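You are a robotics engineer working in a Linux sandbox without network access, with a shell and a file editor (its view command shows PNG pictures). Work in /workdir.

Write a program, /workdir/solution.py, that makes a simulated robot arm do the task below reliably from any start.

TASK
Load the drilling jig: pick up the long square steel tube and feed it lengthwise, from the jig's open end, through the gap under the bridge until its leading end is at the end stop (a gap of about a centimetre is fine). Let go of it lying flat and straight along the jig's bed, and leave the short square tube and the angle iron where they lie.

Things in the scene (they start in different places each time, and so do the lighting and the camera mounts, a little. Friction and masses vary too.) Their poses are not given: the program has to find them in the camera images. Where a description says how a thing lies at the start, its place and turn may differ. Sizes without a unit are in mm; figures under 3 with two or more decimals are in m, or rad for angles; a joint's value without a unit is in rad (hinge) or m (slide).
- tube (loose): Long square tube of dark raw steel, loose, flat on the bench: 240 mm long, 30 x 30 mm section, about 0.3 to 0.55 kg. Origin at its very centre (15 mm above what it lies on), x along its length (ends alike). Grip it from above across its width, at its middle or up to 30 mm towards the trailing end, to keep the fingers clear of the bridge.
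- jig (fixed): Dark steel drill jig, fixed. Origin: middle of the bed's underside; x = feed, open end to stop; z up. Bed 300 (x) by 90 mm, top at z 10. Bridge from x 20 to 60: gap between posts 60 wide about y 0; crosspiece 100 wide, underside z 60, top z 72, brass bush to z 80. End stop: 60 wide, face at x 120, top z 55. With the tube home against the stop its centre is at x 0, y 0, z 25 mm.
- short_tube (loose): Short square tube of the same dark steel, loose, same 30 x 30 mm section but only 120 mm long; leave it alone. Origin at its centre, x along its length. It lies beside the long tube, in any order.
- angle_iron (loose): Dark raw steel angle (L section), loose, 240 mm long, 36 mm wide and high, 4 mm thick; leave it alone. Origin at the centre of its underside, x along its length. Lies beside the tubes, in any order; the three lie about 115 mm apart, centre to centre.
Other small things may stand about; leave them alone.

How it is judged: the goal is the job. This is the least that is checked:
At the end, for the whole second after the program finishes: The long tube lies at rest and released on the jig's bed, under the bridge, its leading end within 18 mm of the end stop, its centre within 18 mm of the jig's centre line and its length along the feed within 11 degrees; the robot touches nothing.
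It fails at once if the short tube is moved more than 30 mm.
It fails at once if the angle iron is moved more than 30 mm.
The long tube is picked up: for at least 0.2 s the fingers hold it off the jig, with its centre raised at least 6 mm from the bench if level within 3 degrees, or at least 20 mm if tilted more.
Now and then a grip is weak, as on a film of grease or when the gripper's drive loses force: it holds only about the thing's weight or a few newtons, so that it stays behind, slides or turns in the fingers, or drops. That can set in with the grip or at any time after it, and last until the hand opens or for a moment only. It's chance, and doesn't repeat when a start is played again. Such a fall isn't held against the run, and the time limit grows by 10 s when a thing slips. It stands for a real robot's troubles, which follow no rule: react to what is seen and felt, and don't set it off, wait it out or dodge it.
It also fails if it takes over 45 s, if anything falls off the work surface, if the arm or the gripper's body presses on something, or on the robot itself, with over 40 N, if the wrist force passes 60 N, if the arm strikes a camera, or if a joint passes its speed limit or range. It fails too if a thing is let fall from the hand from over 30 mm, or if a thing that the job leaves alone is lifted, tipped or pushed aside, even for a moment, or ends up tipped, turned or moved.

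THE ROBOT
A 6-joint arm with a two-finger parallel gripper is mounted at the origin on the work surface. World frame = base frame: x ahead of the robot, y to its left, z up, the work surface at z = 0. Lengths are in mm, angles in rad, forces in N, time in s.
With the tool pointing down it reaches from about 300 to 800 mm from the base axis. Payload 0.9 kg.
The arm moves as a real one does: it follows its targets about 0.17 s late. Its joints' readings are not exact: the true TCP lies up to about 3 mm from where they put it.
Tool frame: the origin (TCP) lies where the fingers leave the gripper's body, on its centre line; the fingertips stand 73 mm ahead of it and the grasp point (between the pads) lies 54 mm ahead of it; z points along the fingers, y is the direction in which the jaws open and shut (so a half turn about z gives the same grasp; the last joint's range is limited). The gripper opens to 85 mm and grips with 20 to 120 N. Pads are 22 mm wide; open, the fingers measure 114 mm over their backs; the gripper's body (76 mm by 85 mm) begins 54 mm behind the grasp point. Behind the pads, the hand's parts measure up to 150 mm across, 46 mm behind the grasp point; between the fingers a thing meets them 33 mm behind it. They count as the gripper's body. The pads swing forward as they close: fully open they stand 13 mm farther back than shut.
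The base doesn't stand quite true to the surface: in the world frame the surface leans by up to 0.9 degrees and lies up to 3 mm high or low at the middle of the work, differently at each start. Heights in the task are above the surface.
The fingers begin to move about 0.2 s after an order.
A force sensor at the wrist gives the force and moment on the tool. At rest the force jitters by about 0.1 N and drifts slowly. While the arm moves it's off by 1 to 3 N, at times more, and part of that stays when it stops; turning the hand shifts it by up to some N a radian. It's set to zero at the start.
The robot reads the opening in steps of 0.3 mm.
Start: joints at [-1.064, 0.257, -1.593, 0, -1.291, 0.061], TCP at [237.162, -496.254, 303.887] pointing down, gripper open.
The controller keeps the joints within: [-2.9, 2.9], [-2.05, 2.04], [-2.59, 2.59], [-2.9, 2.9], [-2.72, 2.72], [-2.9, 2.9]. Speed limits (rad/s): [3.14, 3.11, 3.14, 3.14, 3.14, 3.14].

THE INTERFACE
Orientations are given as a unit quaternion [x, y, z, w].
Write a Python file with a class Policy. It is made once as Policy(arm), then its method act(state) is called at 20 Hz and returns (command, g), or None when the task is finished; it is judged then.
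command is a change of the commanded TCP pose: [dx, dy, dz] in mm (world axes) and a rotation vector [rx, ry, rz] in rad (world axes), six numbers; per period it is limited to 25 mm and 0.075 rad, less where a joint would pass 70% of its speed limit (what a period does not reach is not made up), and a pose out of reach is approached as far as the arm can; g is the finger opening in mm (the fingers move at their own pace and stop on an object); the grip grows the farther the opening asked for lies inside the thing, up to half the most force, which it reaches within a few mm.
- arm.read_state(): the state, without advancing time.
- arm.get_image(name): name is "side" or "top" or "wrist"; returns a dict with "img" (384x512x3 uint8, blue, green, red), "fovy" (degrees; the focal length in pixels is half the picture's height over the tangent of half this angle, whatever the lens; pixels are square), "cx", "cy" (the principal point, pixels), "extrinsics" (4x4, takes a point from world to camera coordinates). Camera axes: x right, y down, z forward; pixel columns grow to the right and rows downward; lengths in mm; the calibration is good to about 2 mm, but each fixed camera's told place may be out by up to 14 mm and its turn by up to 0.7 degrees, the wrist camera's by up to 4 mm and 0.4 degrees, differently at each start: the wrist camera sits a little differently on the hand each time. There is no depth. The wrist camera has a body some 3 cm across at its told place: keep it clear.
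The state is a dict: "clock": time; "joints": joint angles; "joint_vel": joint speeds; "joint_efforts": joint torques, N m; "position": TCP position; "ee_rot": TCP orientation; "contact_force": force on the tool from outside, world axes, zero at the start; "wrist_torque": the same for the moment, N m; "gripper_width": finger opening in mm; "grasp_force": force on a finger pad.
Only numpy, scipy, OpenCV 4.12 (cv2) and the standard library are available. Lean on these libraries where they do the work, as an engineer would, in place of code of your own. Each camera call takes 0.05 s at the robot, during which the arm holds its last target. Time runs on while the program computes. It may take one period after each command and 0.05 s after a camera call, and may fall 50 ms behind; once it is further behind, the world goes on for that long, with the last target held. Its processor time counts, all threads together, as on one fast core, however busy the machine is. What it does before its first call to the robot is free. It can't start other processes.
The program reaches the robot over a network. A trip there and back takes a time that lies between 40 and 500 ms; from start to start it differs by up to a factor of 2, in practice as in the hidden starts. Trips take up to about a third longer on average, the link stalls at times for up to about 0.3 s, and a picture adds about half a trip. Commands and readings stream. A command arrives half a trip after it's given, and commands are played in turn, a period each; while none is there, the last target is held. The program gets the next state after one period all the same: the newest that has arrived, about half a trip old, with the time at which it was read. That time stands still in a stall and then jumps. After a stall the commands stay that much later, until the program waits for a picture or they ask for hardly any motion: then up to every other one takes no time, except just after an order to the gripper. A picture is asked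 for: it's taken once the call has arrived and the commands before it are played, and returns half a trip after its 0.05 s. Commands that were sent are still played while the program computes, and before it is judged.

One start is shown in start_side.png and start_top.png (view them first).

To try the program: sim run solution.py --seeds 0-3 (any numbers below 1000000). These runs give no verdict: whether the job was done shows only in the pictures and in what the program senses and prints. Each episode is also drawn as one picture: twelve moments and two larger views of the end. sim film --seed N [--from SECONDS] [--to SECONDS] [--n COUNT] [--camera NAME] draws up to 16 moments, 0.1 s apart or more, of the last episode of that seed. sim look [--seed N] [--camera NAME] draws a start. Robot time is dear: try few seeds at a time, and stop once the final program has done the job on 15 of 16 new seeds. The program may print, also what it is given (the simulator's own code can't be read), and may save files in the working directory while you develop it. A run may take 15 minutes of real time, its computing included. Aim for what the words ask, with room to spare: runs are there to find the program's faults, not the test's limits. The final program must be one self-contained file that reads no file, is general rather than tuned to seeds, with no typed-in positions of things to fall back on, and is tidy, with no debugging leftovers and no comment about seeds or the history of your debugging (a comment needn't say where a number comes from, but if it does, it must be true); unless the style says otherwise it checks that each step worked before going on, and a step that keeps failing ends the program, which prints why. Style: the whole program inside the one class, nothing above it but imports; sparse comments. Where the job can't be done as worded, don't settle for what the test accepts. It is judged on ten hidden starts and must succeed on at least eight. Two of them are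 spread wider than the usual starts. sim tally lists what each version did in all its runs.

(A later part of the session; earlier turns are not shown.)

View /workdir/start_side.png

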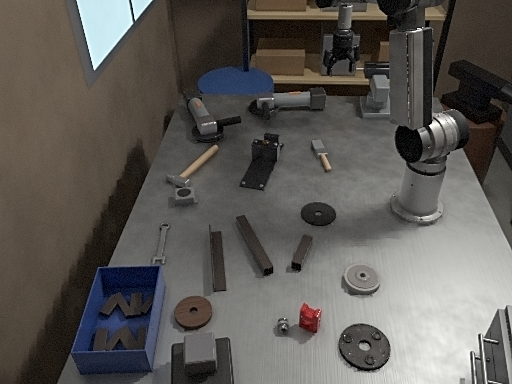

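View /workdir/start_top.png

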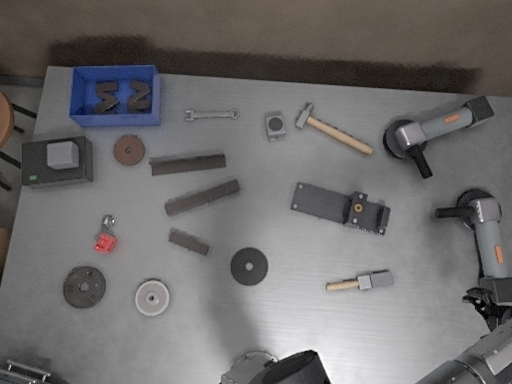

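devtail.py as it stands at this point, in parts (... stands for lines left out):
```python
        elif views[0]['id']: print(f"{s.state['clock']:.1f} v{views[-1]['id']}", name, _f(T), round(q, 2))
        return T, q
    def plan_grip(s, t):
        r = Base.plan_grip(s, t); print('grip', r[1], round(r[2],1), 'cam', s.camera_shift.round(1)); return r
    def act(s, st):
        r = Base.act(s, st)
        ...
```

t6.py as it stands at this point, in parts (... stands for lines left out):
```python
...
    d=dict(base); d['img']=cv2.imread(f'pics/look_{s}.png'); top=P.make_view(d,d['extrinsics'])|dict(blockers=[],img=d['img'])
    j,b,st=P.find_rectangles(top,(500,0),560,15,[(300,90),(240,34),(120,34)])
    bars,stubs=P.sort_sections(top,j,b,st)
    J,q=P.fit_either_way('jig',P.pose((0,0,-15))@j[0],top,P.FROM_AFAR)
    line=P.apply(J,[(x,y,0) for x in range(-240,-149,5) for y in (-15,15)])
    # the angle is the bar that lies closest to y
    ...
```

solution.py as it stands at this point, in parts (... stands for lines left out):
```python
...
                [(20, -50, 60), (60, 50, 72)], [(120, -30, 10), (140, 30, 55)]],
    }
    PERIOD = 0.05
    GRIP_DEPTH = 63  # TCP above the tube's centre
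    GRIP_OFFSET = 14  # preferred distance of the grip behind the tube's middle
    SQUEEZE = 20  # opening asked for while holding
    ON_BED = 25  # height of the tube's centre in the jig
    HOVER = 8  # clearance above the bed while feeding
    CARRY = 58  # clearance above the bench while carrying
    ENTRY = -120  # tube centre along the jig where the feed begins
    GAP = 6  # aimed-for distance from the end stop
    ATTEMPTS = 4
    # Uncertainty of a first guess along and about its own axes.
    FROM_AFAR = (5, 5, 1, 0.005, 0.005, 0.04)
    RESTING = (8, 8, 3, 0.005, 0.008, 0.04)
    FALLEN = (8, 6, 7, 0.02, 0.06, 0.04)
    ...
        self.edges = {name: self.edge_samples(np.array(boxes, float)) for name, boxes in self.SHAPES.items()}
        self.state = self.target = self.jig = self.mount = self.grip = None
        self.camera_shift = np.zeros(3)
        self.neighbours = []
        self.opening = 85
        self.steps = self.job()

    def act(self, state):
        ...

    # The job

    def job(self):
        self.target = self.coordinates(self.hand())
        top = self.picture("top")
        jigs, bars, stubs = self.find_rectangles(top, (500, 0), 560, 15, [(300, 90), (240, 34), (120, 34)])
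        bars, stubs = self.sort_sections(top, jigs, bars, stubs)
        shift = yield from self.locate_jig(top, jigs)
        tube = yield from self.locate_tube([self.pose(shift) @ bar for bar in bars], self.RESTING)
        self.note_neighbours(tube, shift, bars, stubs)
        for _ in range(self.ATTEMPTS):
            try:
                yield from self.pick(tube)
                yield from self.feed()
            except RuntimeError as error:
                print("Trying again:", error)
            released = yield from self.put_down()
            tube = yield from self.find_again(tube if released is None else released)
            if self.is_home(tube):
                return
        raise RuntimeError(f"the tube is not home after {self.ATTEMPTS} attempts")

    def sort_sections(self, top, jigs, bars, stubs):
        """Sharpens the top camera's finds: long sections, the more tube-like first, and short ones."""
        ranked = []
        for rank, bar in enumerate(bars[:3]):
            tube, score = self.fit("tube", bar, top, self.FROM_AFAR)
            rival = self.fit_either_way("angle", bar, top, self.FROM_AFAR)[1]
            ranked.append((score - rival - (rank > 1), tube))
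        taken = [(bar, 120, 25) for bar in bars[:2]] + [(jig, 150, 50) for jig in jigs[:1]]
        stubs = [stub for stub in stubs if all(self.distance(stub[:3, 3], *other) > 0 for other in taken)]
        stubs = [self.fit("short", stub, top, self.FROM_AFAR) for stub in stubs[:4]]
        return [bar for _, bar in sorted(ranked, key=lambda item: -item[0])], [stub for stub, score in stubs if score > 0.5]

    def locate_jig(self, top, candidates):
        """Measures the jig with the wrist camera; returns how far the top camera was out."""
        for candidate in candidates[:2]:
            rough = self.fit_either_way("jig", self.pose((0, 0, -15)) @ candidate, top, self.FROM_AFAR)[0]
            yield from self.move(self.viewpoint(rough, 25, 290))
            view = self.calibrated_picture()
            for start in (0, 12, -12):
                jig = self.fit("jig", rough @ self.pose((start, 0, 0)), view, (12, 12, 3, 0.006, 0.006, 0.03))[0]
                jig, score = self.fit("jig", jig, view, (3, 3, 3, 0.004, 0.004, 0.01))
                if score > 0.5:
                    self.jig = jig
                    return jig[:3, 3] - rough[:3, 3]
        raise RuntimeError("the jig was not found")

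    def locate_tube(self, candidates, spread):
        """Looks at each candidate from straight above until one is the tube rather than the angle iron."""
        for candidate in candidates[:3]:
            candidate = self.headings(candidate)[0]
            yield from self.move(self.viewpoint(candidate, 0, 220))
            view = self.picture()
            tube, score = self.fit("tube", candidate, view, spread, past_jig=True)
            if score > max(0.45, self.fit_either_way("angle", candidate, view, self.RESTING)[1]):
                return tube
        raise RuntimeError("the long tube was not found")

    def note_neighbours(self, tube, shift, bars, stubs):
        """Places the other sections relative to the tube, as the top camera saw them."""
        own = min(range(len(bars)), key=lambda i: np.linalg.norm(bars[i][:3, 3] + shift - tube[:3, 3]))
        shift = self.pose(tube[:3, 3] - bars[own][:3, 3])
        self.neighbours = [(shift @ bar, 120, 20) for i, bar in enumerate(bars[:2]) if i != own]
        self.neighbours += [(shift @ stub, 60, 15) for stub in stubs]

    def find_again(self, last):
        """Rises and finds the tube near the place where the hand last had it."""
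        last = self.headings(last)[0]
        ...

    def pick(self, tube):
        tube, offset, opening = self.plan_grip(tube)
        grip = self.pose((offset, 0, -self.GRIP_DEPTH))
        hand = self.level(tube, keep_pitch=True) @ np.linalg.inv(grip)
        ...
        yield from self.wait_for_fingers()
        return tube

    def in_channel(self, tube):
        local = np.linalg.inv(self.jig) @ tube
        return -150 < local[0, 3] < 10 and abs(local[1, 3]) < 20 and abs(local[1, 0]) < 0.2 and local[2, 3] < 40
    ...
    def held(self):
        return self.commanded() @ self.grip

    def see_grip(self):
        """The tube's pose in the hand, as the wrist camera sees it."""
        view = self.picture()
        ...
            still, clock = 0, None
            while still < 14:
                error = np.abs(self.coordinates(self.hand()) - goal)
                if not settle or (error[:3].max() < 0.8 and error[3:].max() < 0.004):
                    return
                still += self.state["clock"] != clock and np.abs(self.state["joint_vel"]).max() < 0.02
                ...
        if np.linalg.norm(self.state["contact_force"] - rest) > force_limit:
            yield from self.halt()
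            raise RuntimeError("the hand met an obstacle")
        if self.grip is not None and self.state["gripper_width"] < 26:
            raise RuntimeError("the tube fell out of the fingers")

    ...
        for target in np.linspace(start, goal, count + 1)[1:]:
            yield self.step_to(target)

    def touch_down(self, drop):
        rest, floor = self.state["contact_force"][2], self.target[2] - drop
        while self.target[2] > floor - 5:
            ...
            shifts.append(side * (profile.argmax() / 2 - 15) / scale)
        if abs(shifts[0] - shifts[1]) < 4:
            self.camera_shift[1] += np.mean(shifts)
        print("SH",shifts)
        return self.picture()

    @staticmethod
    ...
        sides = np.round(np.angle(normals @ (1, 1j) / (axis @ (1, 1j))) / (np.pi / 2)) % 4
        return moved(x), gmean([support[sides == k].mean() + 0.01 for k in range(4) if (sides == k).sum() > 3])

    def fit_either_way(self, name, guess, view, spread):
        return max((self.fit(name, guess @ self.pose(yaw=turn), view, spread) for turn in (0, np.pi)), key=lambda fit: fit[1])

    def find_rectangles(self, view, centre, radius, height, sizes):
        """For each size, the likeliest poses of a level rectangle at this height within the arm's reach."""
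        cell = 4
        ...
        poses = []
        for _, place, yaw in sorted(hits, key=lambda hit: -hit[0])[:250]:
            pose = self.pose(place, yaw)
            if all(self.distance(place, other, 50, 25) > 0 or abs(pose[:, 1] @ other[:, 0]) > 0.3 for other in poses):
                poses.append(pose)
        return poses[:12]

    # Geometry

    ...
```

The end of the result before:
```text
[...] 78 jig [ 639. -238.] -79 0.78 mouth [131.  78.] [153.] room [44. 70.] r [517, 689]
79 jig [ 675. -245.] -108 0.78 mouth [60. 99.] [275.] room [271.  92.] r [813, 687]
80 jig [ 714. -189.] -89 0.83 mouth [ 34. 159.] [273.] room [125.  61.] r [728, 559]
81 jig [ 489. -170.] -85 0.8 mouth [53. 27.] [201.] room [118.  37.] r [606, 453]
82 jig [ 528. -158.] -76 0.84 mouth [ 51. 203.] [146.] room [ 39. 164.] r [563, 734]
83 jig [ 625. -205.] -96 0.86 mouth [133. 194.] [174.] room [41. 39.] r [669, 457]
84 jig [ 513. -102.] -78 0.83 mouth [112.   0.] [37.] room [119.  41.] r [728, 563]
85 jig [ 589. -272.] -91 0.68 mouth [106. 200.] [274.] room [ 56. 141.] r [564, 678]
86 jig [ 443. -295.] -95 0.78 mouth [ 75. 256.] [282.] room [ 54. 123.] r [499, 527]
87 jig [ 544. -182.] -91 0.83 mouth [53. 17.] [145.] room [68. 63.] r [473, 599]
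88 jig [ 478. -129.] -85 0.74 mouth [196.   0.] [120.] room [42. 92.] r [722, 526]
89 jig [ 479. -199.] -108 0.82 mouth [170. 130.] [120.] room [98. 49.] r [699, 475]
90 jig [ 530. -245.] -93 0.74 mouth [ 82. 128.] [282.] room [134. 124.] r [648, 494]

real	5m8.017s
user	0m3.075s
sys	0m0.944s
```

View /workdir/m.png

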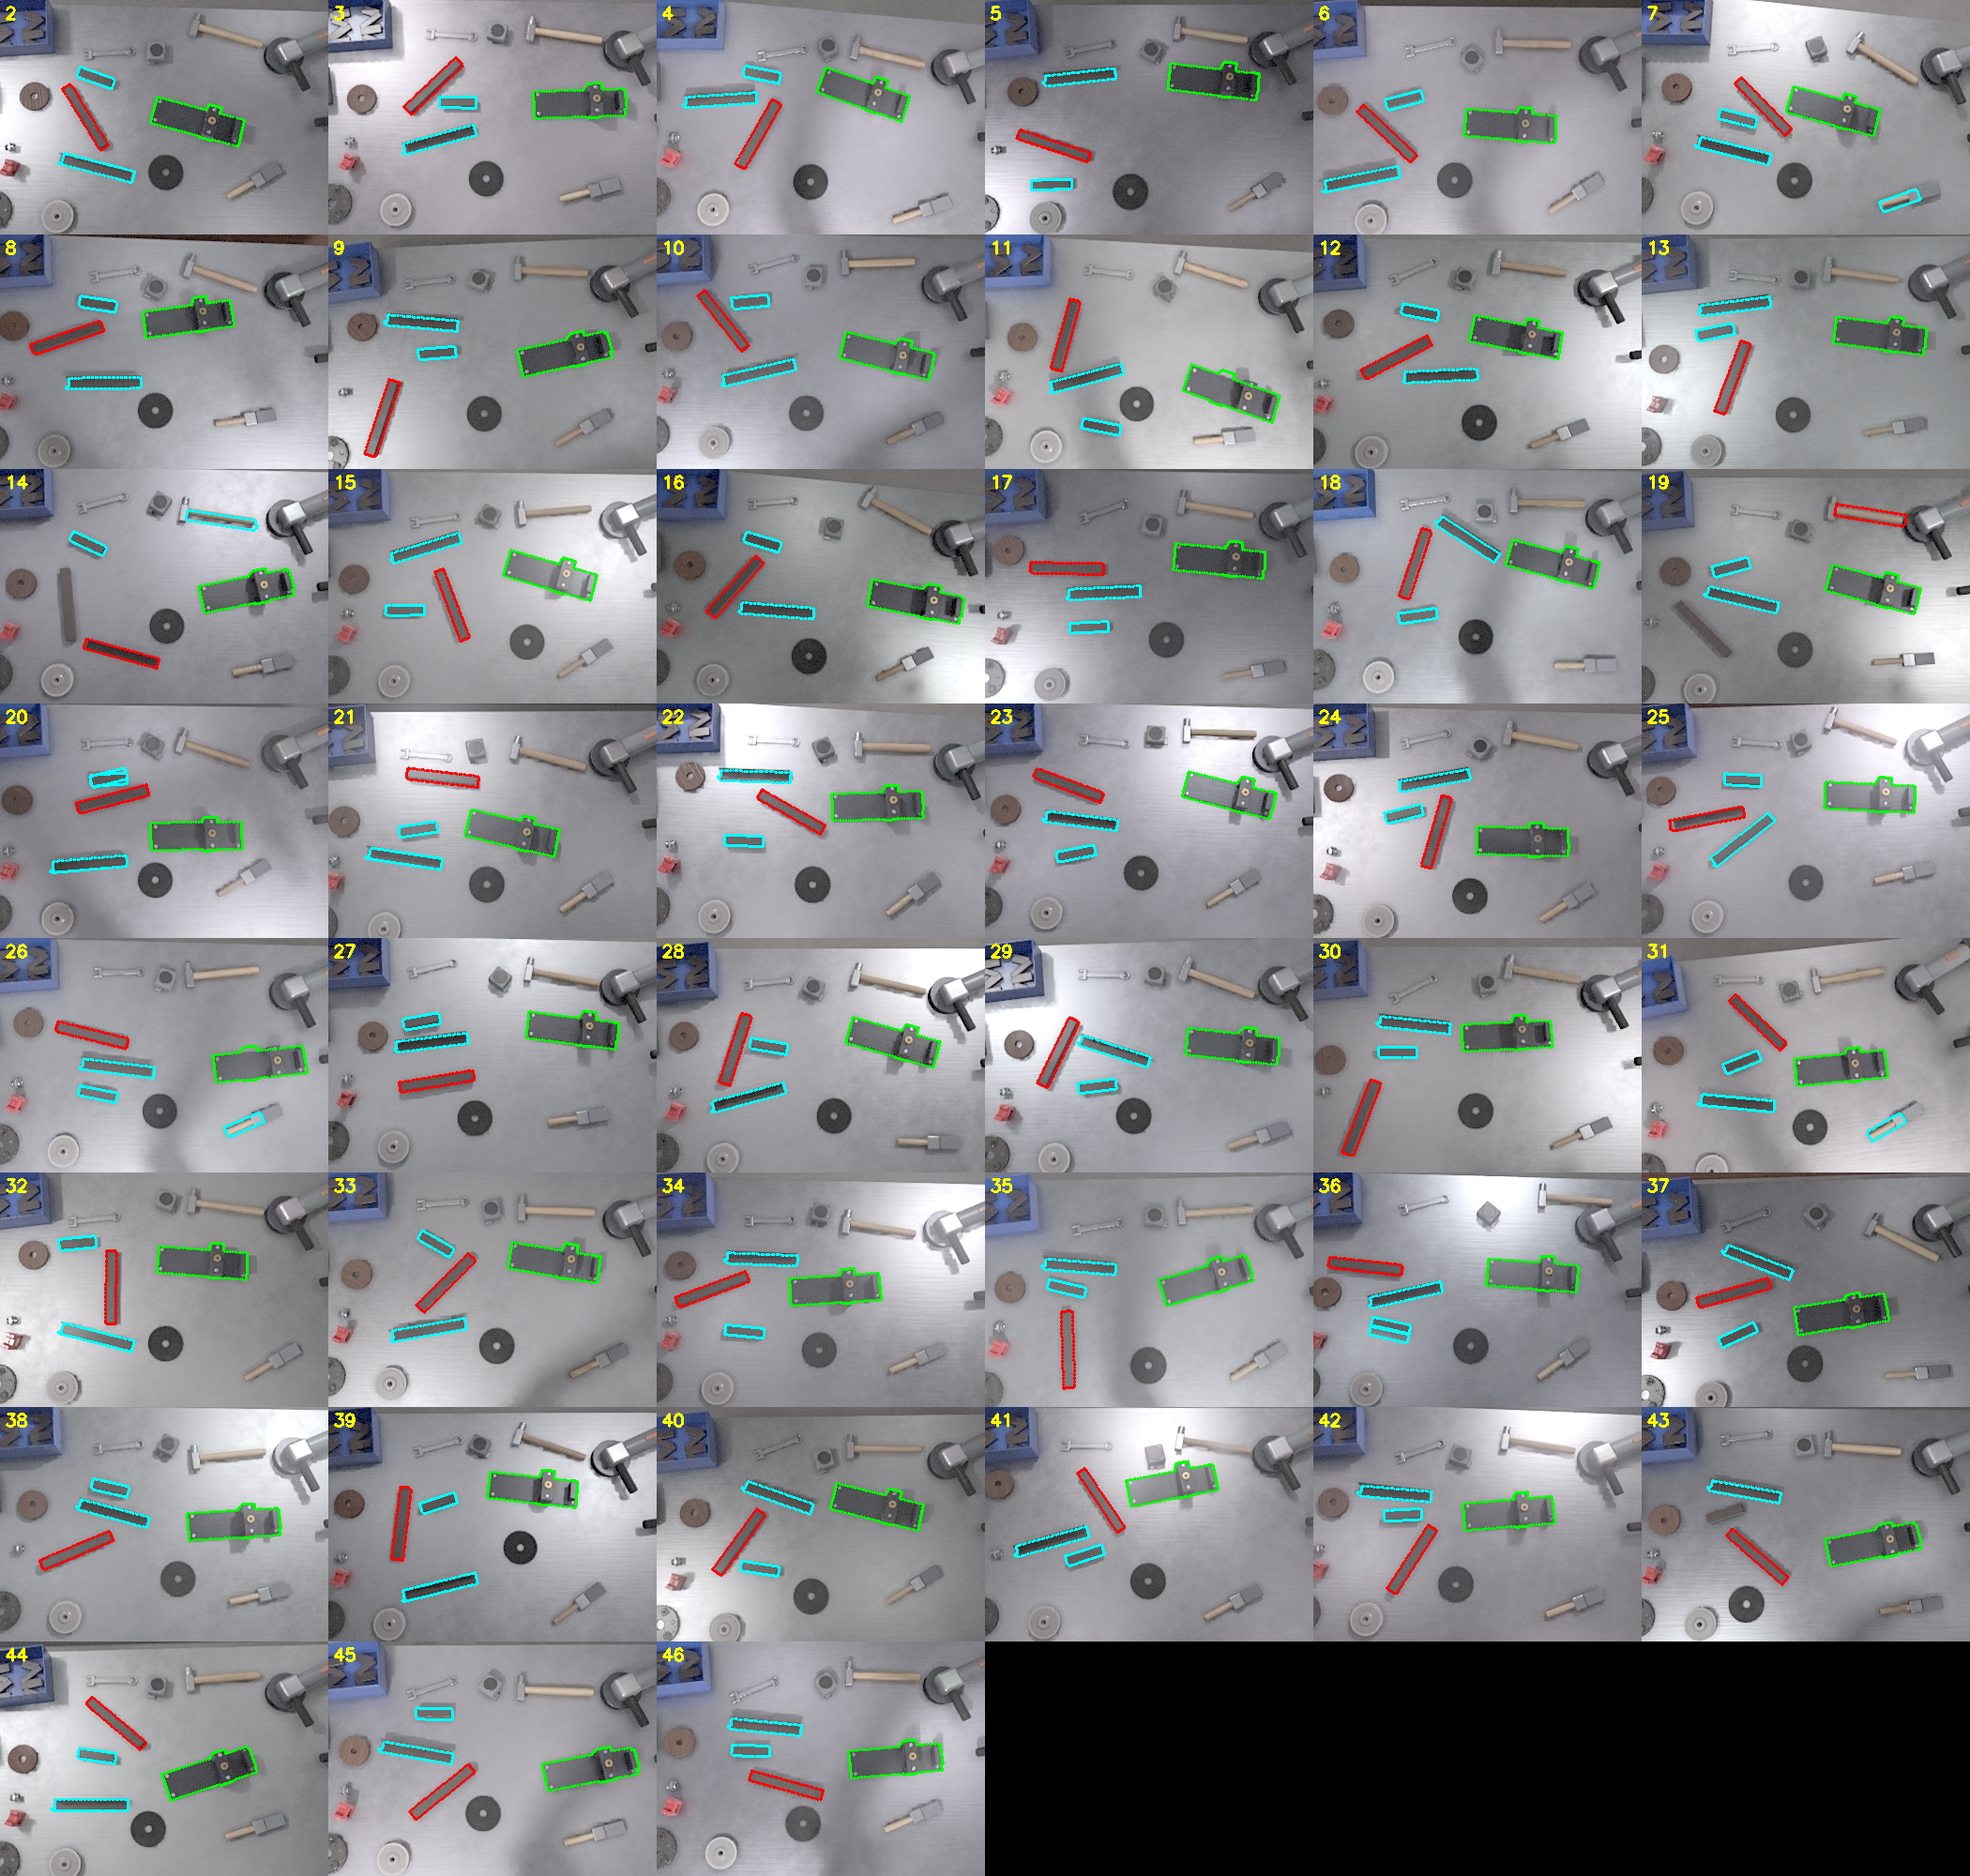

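```bash
cd /workdir; export OPENBLAS_NUM_THREADS=1; cat > ed.py <<'E'
class Ed:
    def __init__(s,f='solution.py'): s.f=f; s.s=open(f).read()
    def rep(s,a,b):
        assert s.s.count(a)==1,(a,s.s.count(a)); s.s=s.s.replace(a,b)
    def between(s,a,b,new):
        i=s.s.index(a); j=s.s.index(b,i); s.s=s.s[:i]+new+s.s[j:]
    def save(s): open(s.f,'w').write(s.s)
E
python3 - <<'E'
from ed import Ed
e=Ed()
e.between('    GRIP_DEPTH','    # Uncertainty','''    GRIP_DEPTH = 63  # TCP above the tube's centre
    SQUEEZE = 20  # opening asked for while holding
    ON_BED = 25  # height of the tube's centre in the jig
    HOVER = 8  # clearance above the bed when level
    CARRY = 58  # clearance above the bench while carrying
    ENTRY = -114  # tube centre along the jig where the feed begins
    LEVEL_OFF = -34  # tube centre along the jig once its tail is over the bed
    SLOPE = 0.105  # nose-down feed, so that the tail passes over things lying at the jig's open end
    GAP = 6  # aimed-for distance from the end stop
    ATTEMPTS = 4
''')
e.rep('''        self.neighbours = []
''','''        self.neighbours = []
        self.bench_levels = []
''')
e.between('    def job(self)','    def locate_tube','''    def job(self):
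        self.target = self.coordinates(self.hand())
        park = self.commanded()
        top = self.picture("top")
        jigs, bars, stubs = self.find_rectangles(top, (500, 0), 560, 15, [(300, 90), (240, 34), (120, 34)])
        bars, stubs = self.sort_sections(top, jigs, bars, stubs)
        shift = yield from self.locate_jig(top, jigs)
        tube = yield from self.locate_tube([self.pose(shift) @ bar for bar in bars], self.RESTING)
        if tube is None:
            raise RuntimeError("the long tube was not found")
        self.note_neighbours(tube, shift, bars, stubs)
        self.bench_levels = [self.jig[2, 3], tube[2, 3] - 15]
        for _ in range(self.ATTEMPTS):
            try:
                yield from self.pick(tube)
                yield from self.feed()
            except RuntimeError as error:
                print("Trying again:", error)
            if self.grip is not None:
                tube = yield from self.put_down()
            tube = yield from self.find_again(tube, park)
            if self.is_home(tube):
                return
        raise RuntimeError(f"the tube is not home after {self.ATTEMPTS} attempts")

    def sort_sections(self, top, jigs, bars, stubs):
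        """Sharpens the top camera's finds: long sections, the more tube-like first, and short ones."""
        bars = [bar for bar in bars if self.is_dark(top, bar, 100)]
        ranked = []
        for rank, bar in enumerate(bars[:3]):
            tube, score = self.fit("tube", bar, top, self.FROM_AFAR)
            ranked.append((score - self.angle_score(bar, top, self.FROM_AFAR) - (rank > 1), tube))
        taken = [(bar, 120, 25) for bar in bars[:2]] + [(jig, 150, 50) for jig in jigs[:1]]
        stubs = [stub for stub in stubs
                 if self.is_dark(top, stub, 45) and all(self.distance(stub[:3, 3], *other) > 0 for other in taken)]
        return ([bar for _, bar in sorted(ranked, key=lambda item: -item[0])],
                [self.fit("short", stub, top, self.FROM_AFAR)[0] for stub in stubs[:2]])

    def rough_jig(self, top, candidate):
        """The jig as the top camera sees it; the brass bush tells which way it faces."""
        bush = [(40 + x, y, 80) for x in range(-12, 13, 3) for y in range(-12, 13, 3)]
        both = [self.pose((0, 0, -15)) @ candidate @ self.pose(yaw=turn) for turn in (0, np.pi)]
        guess = max(both, key=lambda pose: self.sample(top, pose, bush)[:, 1].max())
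        return self.fit("jig", guess, top, self.FROM_AFAR)[0]

    def locate_jig(self, top, candidates):
        """Measures the jig with the wrist camera; returns how far the top camera was out."""
        for candidate in candidates[:2]:
            rough = self.rough_jig(top, candidate)
            yield from self.move(self.viewpoint(rough, 25, 290))
            view = self.calibrated_picture()
            for start in ((0, 0, 0), (12, 12, 0), (12, -12, 0), (-12, 12, 0), (-12, -12, 0)):
                jig = self.fit("jig", rough @ self.pose(start), view, (12, 12, 3, 0.004, 0.004, 0.03))[0]
                jig, score = self.fit("jig", jig, view, (3, 3, 3, 0.002, 0.002, 0.01))
                if score > 0.55:
                    self.jig = jig
                    return jig[:3, 3] - rough[:3, 3]
        raise RuntimeError("the jig was not found")

''')
e.rep('''self.fit_either_way("angle", candidate, view, self.RESTING)[1]):
                return tube
        raise RuntimeError("the long tube was not found")
''','''self.angle_score(candidate, view, self.RESTING)):
                return tube
        return None
''')
e.between('    def fit_either_way','    def find_rectangles','''    def angle_score(self, guess, view, spread):
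        return max(self.fit("angle", guess @ self.pose(yaw=turn), view, spread)[1] for turn in (0, np.pi))

    def sample(self, view, pose, points):
        pixels = self.project(view, self.apply(pose, points)).astype(np.float32)
        return cv2.remap(view["features"], pixels[None], None, cv2.INTER_LINEAR, borderMode=cv2.BORDER_REPLICATE)[0]

    def is_dark(self, view, pose, half_length):
        left, middle, right = (np.median(self.sample(view, pose, np.linspace((-half_length, y, 0), (half_length, y, 0), 20))[:, 0])
                               for y in (32, 0, -32))
        return middle < 0.9 * (left + right) / 2

''')
e.between('    def find_again','    def in_channel','''    def find_again(self, last, park):
        """Rises and finds the tube, searching ever wider around the place where the hand last had it."""
        last = self.headings(last)[0]
        yield from self.move(self.pose((0, 0, 70)) @ self.commanded(), settle=False, force_limit=40)
        yield from self.move(self.viewpoint(last, 10, 235), opening=85)
        tube, score = self.fit("tube", last, self.picture(), (8, 4, 4, 0.01, 0.02, 0.03), past_jig=True)
        if score > 0.55:
            return tube
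        in_jig = [self.jig @ self.pose((x, 0, self.ON_BED)) for x in range(-130, 0, 20)]
        for camera, hand, radius in (("wrist", self.viewpoint(last, -50, 350), 360), ("top", park, 520)):
            yield from self.move(hand)
            view = self.picture(camera)
            bars, = self.find_rectangles(view, last[:2, 3], radius, self.jig[2, 3] + 20, [(240, 34)])
            fits = [self.fit("tube", guess, view, self.FALLEN, past_jig=True) for guess in bars[:8] + in_jig]
            fits = [(bar, score) for bar, score in sorted(fits, key=lambda fit: -fit[1])
                    if score > 0.3 and not any(self.coincide(bar, other[0]) for other in self.neighbours)]
            tube = yield from self.locate_tube([bar for bar, _ in fits[:2]], self.FALLEN)
            if tube is not None:
                return tube
        raise RuntimeError("the long tube was not found again")

    def plan_grip(self, tube):
        """Chooses the leading end, the grip and the opening: as near the middle as leaves the fingers room."""
        headings = self.headings(tube)[:1 if self.in_channel(tube) else 2]
        obstacles = self.neighbours + [(self.jig @ self.pose((40, 0, 0)), 20, 50), (self.jig @ self.pose((130, 0, 0)), 10, 30)]
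        options = []
        for (rank, heading), offset in itertools.product(enumerate(headings), range(3, 31, 3)):
            pads = self.apply(heading, [(x - offset, y, 0) for x in (-12, -6, 0, 6, 12) for y in (-22, 22)])
            room = min(self.distance(pads, *obstacle).min() for obstacle in obstacles)
            options.append((min(room, 18) - 2 * rank - 0.1 * offset, room, offset, heading, pads))
        _, room, offset, heading, pads = max(options, key=lambda option: option[0])
        if room < 6:
            raise RuntimeError("there is no room for the fingers beside the tube")
        beside_bed = self.distance(pads, self.jig, 150, 45).min() < 14
        shallower = beside_bed * np.clip(self.jig[2, 3] + self.ON_BED - 2 - tube[2, 3], 0, 8)
        return heading, self.pose((offset, 0, -self.GRIP_DEPTH - shallower)), np.clip(2 * room + 10, 39, 52)

    def pick(self, tube):
        tube, grip, opening = self.plan_grip(tube)
        hand = self.level(tube, keep_pitch=True) @ np.linalg.inv(grip)
        yield from self.move(hand @ self.pose((0, 0, 40)), opening=opening)
        yield from self.move(hand, speed=55, force_limit=12)
        yield from self.set_fingers(self.SQUEEZE)
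        width = self.state["gripper_width"]
        if not 26 < width < 34:
            yield from self.set_fingers(opening)
            raise RuntimeError(f"the fingers closed to {width:.0f} mm, which is not the tube's width")
        self.grip = grip
        seen, score = self.see_grip(grip)
        if score > 0.4:
            self.grip = seen

    def feed(self):
        if self.in_channel(self.held()):
            yield from self.move_tube(self.pose((0, 0, self.HOVER)) @ self.held(), force_limit=40)
        else:
            yield from self.carry(self.held())
        along = min((np.linalg.inv(self.jig) @ self.held())[0, 3], -self.GAP)
        yield from self.move_tube(self.feed_pose(along), speed=100, force_limit=15)
        self.check_grip(7)
        for station, speed in ((self.LEVEL_OFF, 90), (-self.GAP - 12, 50), (-self.GAP, 25)):
            if station > along:
                yield from self.move_tube(self.feed_pose(station), speed=speed, force_limit=12, settle=station == -self.GAP)

    def feed_pose(self, along):
        if along > self.LEVEL_OFF:
            return self.jig @ self.pose((along, 0, self.ON_BED + self.HOVER))
        # The sloping line passes the bridge's face about midway between the bed and the crosspiece.
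        return self.jig @ self.pose((along, 0, 37 + (20 - along) * self.SLOPE), pitch=self.SLOPE)

    def carry(self, tube):
        start = np.linalg.inv(self.jig) @ tube
        near_bridge = start[0, 3] > self.ENTRY + 8 and abs(start[1, 3]) < 250
        height = max(max(self.bench_levels) + 15 + self.CARRY + 45 * near_bridge, tube[2, 3] + 40)
        for z in (tube[2, 3] + 22, height):
            yield from self.move_tube(self.pose((0, 0, z - tube[2, 3])) @ tube, speed=150, force_limit=40)
            self.check_grip(5)
        entry = self.level(self.jig @ self.pose((self.ENTRY, 0, 0)))
        entry[2, 3] = height
        goal = entry @ np.linalg.inv(self.grip)
        try:
            yield from self.move(goal, speed=260, watch=True)
        except RuntimeError:
            if self.is_holding() and self.support(self.held()) > 10:
                # Not a place to put it down: lift the drooping end clear and go on to the bed.
                droop = height - self.apply(self.held(), [(120, 0, 0), (-120, 0, 0)])[:, 2].min()
                lift = self.pose((0, 0, np.clip(droop, 0, 70)))
                yield from self.move(lift @ self.commanded(), settle=False)
                yield from self.move(lift @ goal, speed=200)
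            raise
        self.check_grip(7)

    def support(self, tube):
        """Height above the bench of the highest known thing under the tube."""
        spine = self.apply(tube, [(x, 0, 0) for x in range(-120, 121, 10)])
        things = [(36, neighbour) for neighbour in self.neighbours] + [(10, (self.jig, 150, 45))]
        return max([height for height, thing in things if self.distance(spine, *thing).min() < 19], default=0)

    def put_down(self):
        """Lowers the tube until it bears on something and lets go; returns about where it should lie."""
        tube = self.level((self.commanded() if self.is_holding() else self.hand()) @ self.grip)
        support, in_jig = self.support(tube), self.distance(tube[:3, 3], self.jig, 150, 45) == 0
        highest = 15 + support + (self.jig[2, 3] if in_jig else max(self.bench_levels) + 4)
        lowest = self.jig[2, 3] + self.ON_BED if in_jig else 15 + min(self.bench_levels)
        if self.is_holding():
            yield from self.touch_down(tube[2, 3] - highest - 8, tube[2, 3] - lowest + 6)
        self.grip = None
        yield from self.set_fingers(44)
        tube[2, 3] = lowest
        return tube

    def is_holding(self):
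        return self.grip is not None and self.state["gripper_width"] > 26

''')
e.between('    def see_grip','    # Motion','''    def see_grip(self, guess, view=None):
        """The tube's pose in the hand, as the wrist camera sees it."""
        view = view or self.picture()
        tube, score = self.fit("tube", view["hand"] @ guess, view, self.IN_HAND, past_jig=True)
        return np.linalg.inv(view["hand"]) @ tube, score

    def check_grip(self, tolerance):
        view = self.picture()
        seen, score = self.see_grip(self.grip, view)
        if score < 0.4:
            slipped = [self.see_grip(self.grip @ self.pose((0, 0, sink), pitch=pitch), view)
                       for sink in (0, -14) for pitch in (-0.4, -0.2, 0, 0.2, 0.4)]
            seen, score = max(slipped + [(seen, score - 0.0)], key=lambda fit: fit[1])
        marks = [(0, 0, 0), (80, 0, 0)]
        if score < 0.25:
            raise RuntimeError("the tube is not seen in the fingers")
        if np.abs(self.apply(seen, marks) - self.apply(self.grip, marks)).max() > tolerance:
            self.grip = seen
            raise RuntimeError("the tube has shifted in the fingers")

'''.replace('score - 0.0','score'))
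e.rep('error[:3].max() < 0.8 and error[3:].max() < 0.004','error[:3].max() < 1.1 and error[3:].max() < 0.006')
e.rep('if self.grip is not None and self.state["gripper_width"] < 26:','if self.grip is not None and not self.is_holding():')
e.between('    def touch_down','    # Vision','''    def touch_down(self, free, most):
        """Lowers briskly through the free distance, then slowly until contact."""
        rest, start = self.state["contact_force"][2], self.target[2]
        while start - self.target[2] < most:
            step, contact = (1.8, 16) if start - self.target[2] < free else (0.5, 7)
            yield self.step_to(self.target - [0, 0, step, 0, 0, 0])
            if self.state["contact_force"][2] - rest > contact:
                yield from self.halt()
                return

    def set_fingers(self, opening):
        """Waits until the fingers rest at this opening or on the tube."""
        self.opening, widths = opening, {}
        for _ in range(40):
            yield self.step_to(self.target)
            widths[self.state["clock"]] = self.state["gripper_width"]
            recent = list(widths.values())[-4:]
            there = abs(recent[-1] - opening) < 2 or (opening == self.SQUEEZE and recent[-1] < 34)
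            if there and len(recent) == 4 and np.ptp(recent) < 0.5:
                return

''')
e.rep('        print("SH",shifts)\n','')
e.rep('''            if all(self.distance(place, other, 50, 25) > 0 or abs(pose[:, 1] @ other[:, 0]) > 0.3 for other in poses):
                poses.append(pose)
        return poses[:12]
''','''            if not any(self.coincide(pose, other) for other in poses):
                poses.append(pose)
        return poses[:16]

    def coincide(self, a, b):
        return self.distance(a[:3, 3], b, 50, 25) == 0 and abs(a[:, 1] @ b[:, 0]) < 0.3
''')
e.rep('[:250]','[:300]')
e.save()
d=Ed('devtail.py'); d.rep("print('grip', r[1], ","print('grip', r[1][:3,3].round(1), "); d.save()
t=Ed('t6.py'); t.rep("J,q=P.fit_either_way('jig',P.pose((0,0,-15))@j[0],top,P.FROM_AFAR)","J=P.rough_jig(top,j[0]); q=len(bars)"); t.save()
E
python3 t6.py | awk '{print}' | cut -c1-110 | grep -E "\] +[0-9]+ [0-9] mouth|\] \[\] room" 
```

View /workdir/m.png

View /workdir/m2.png

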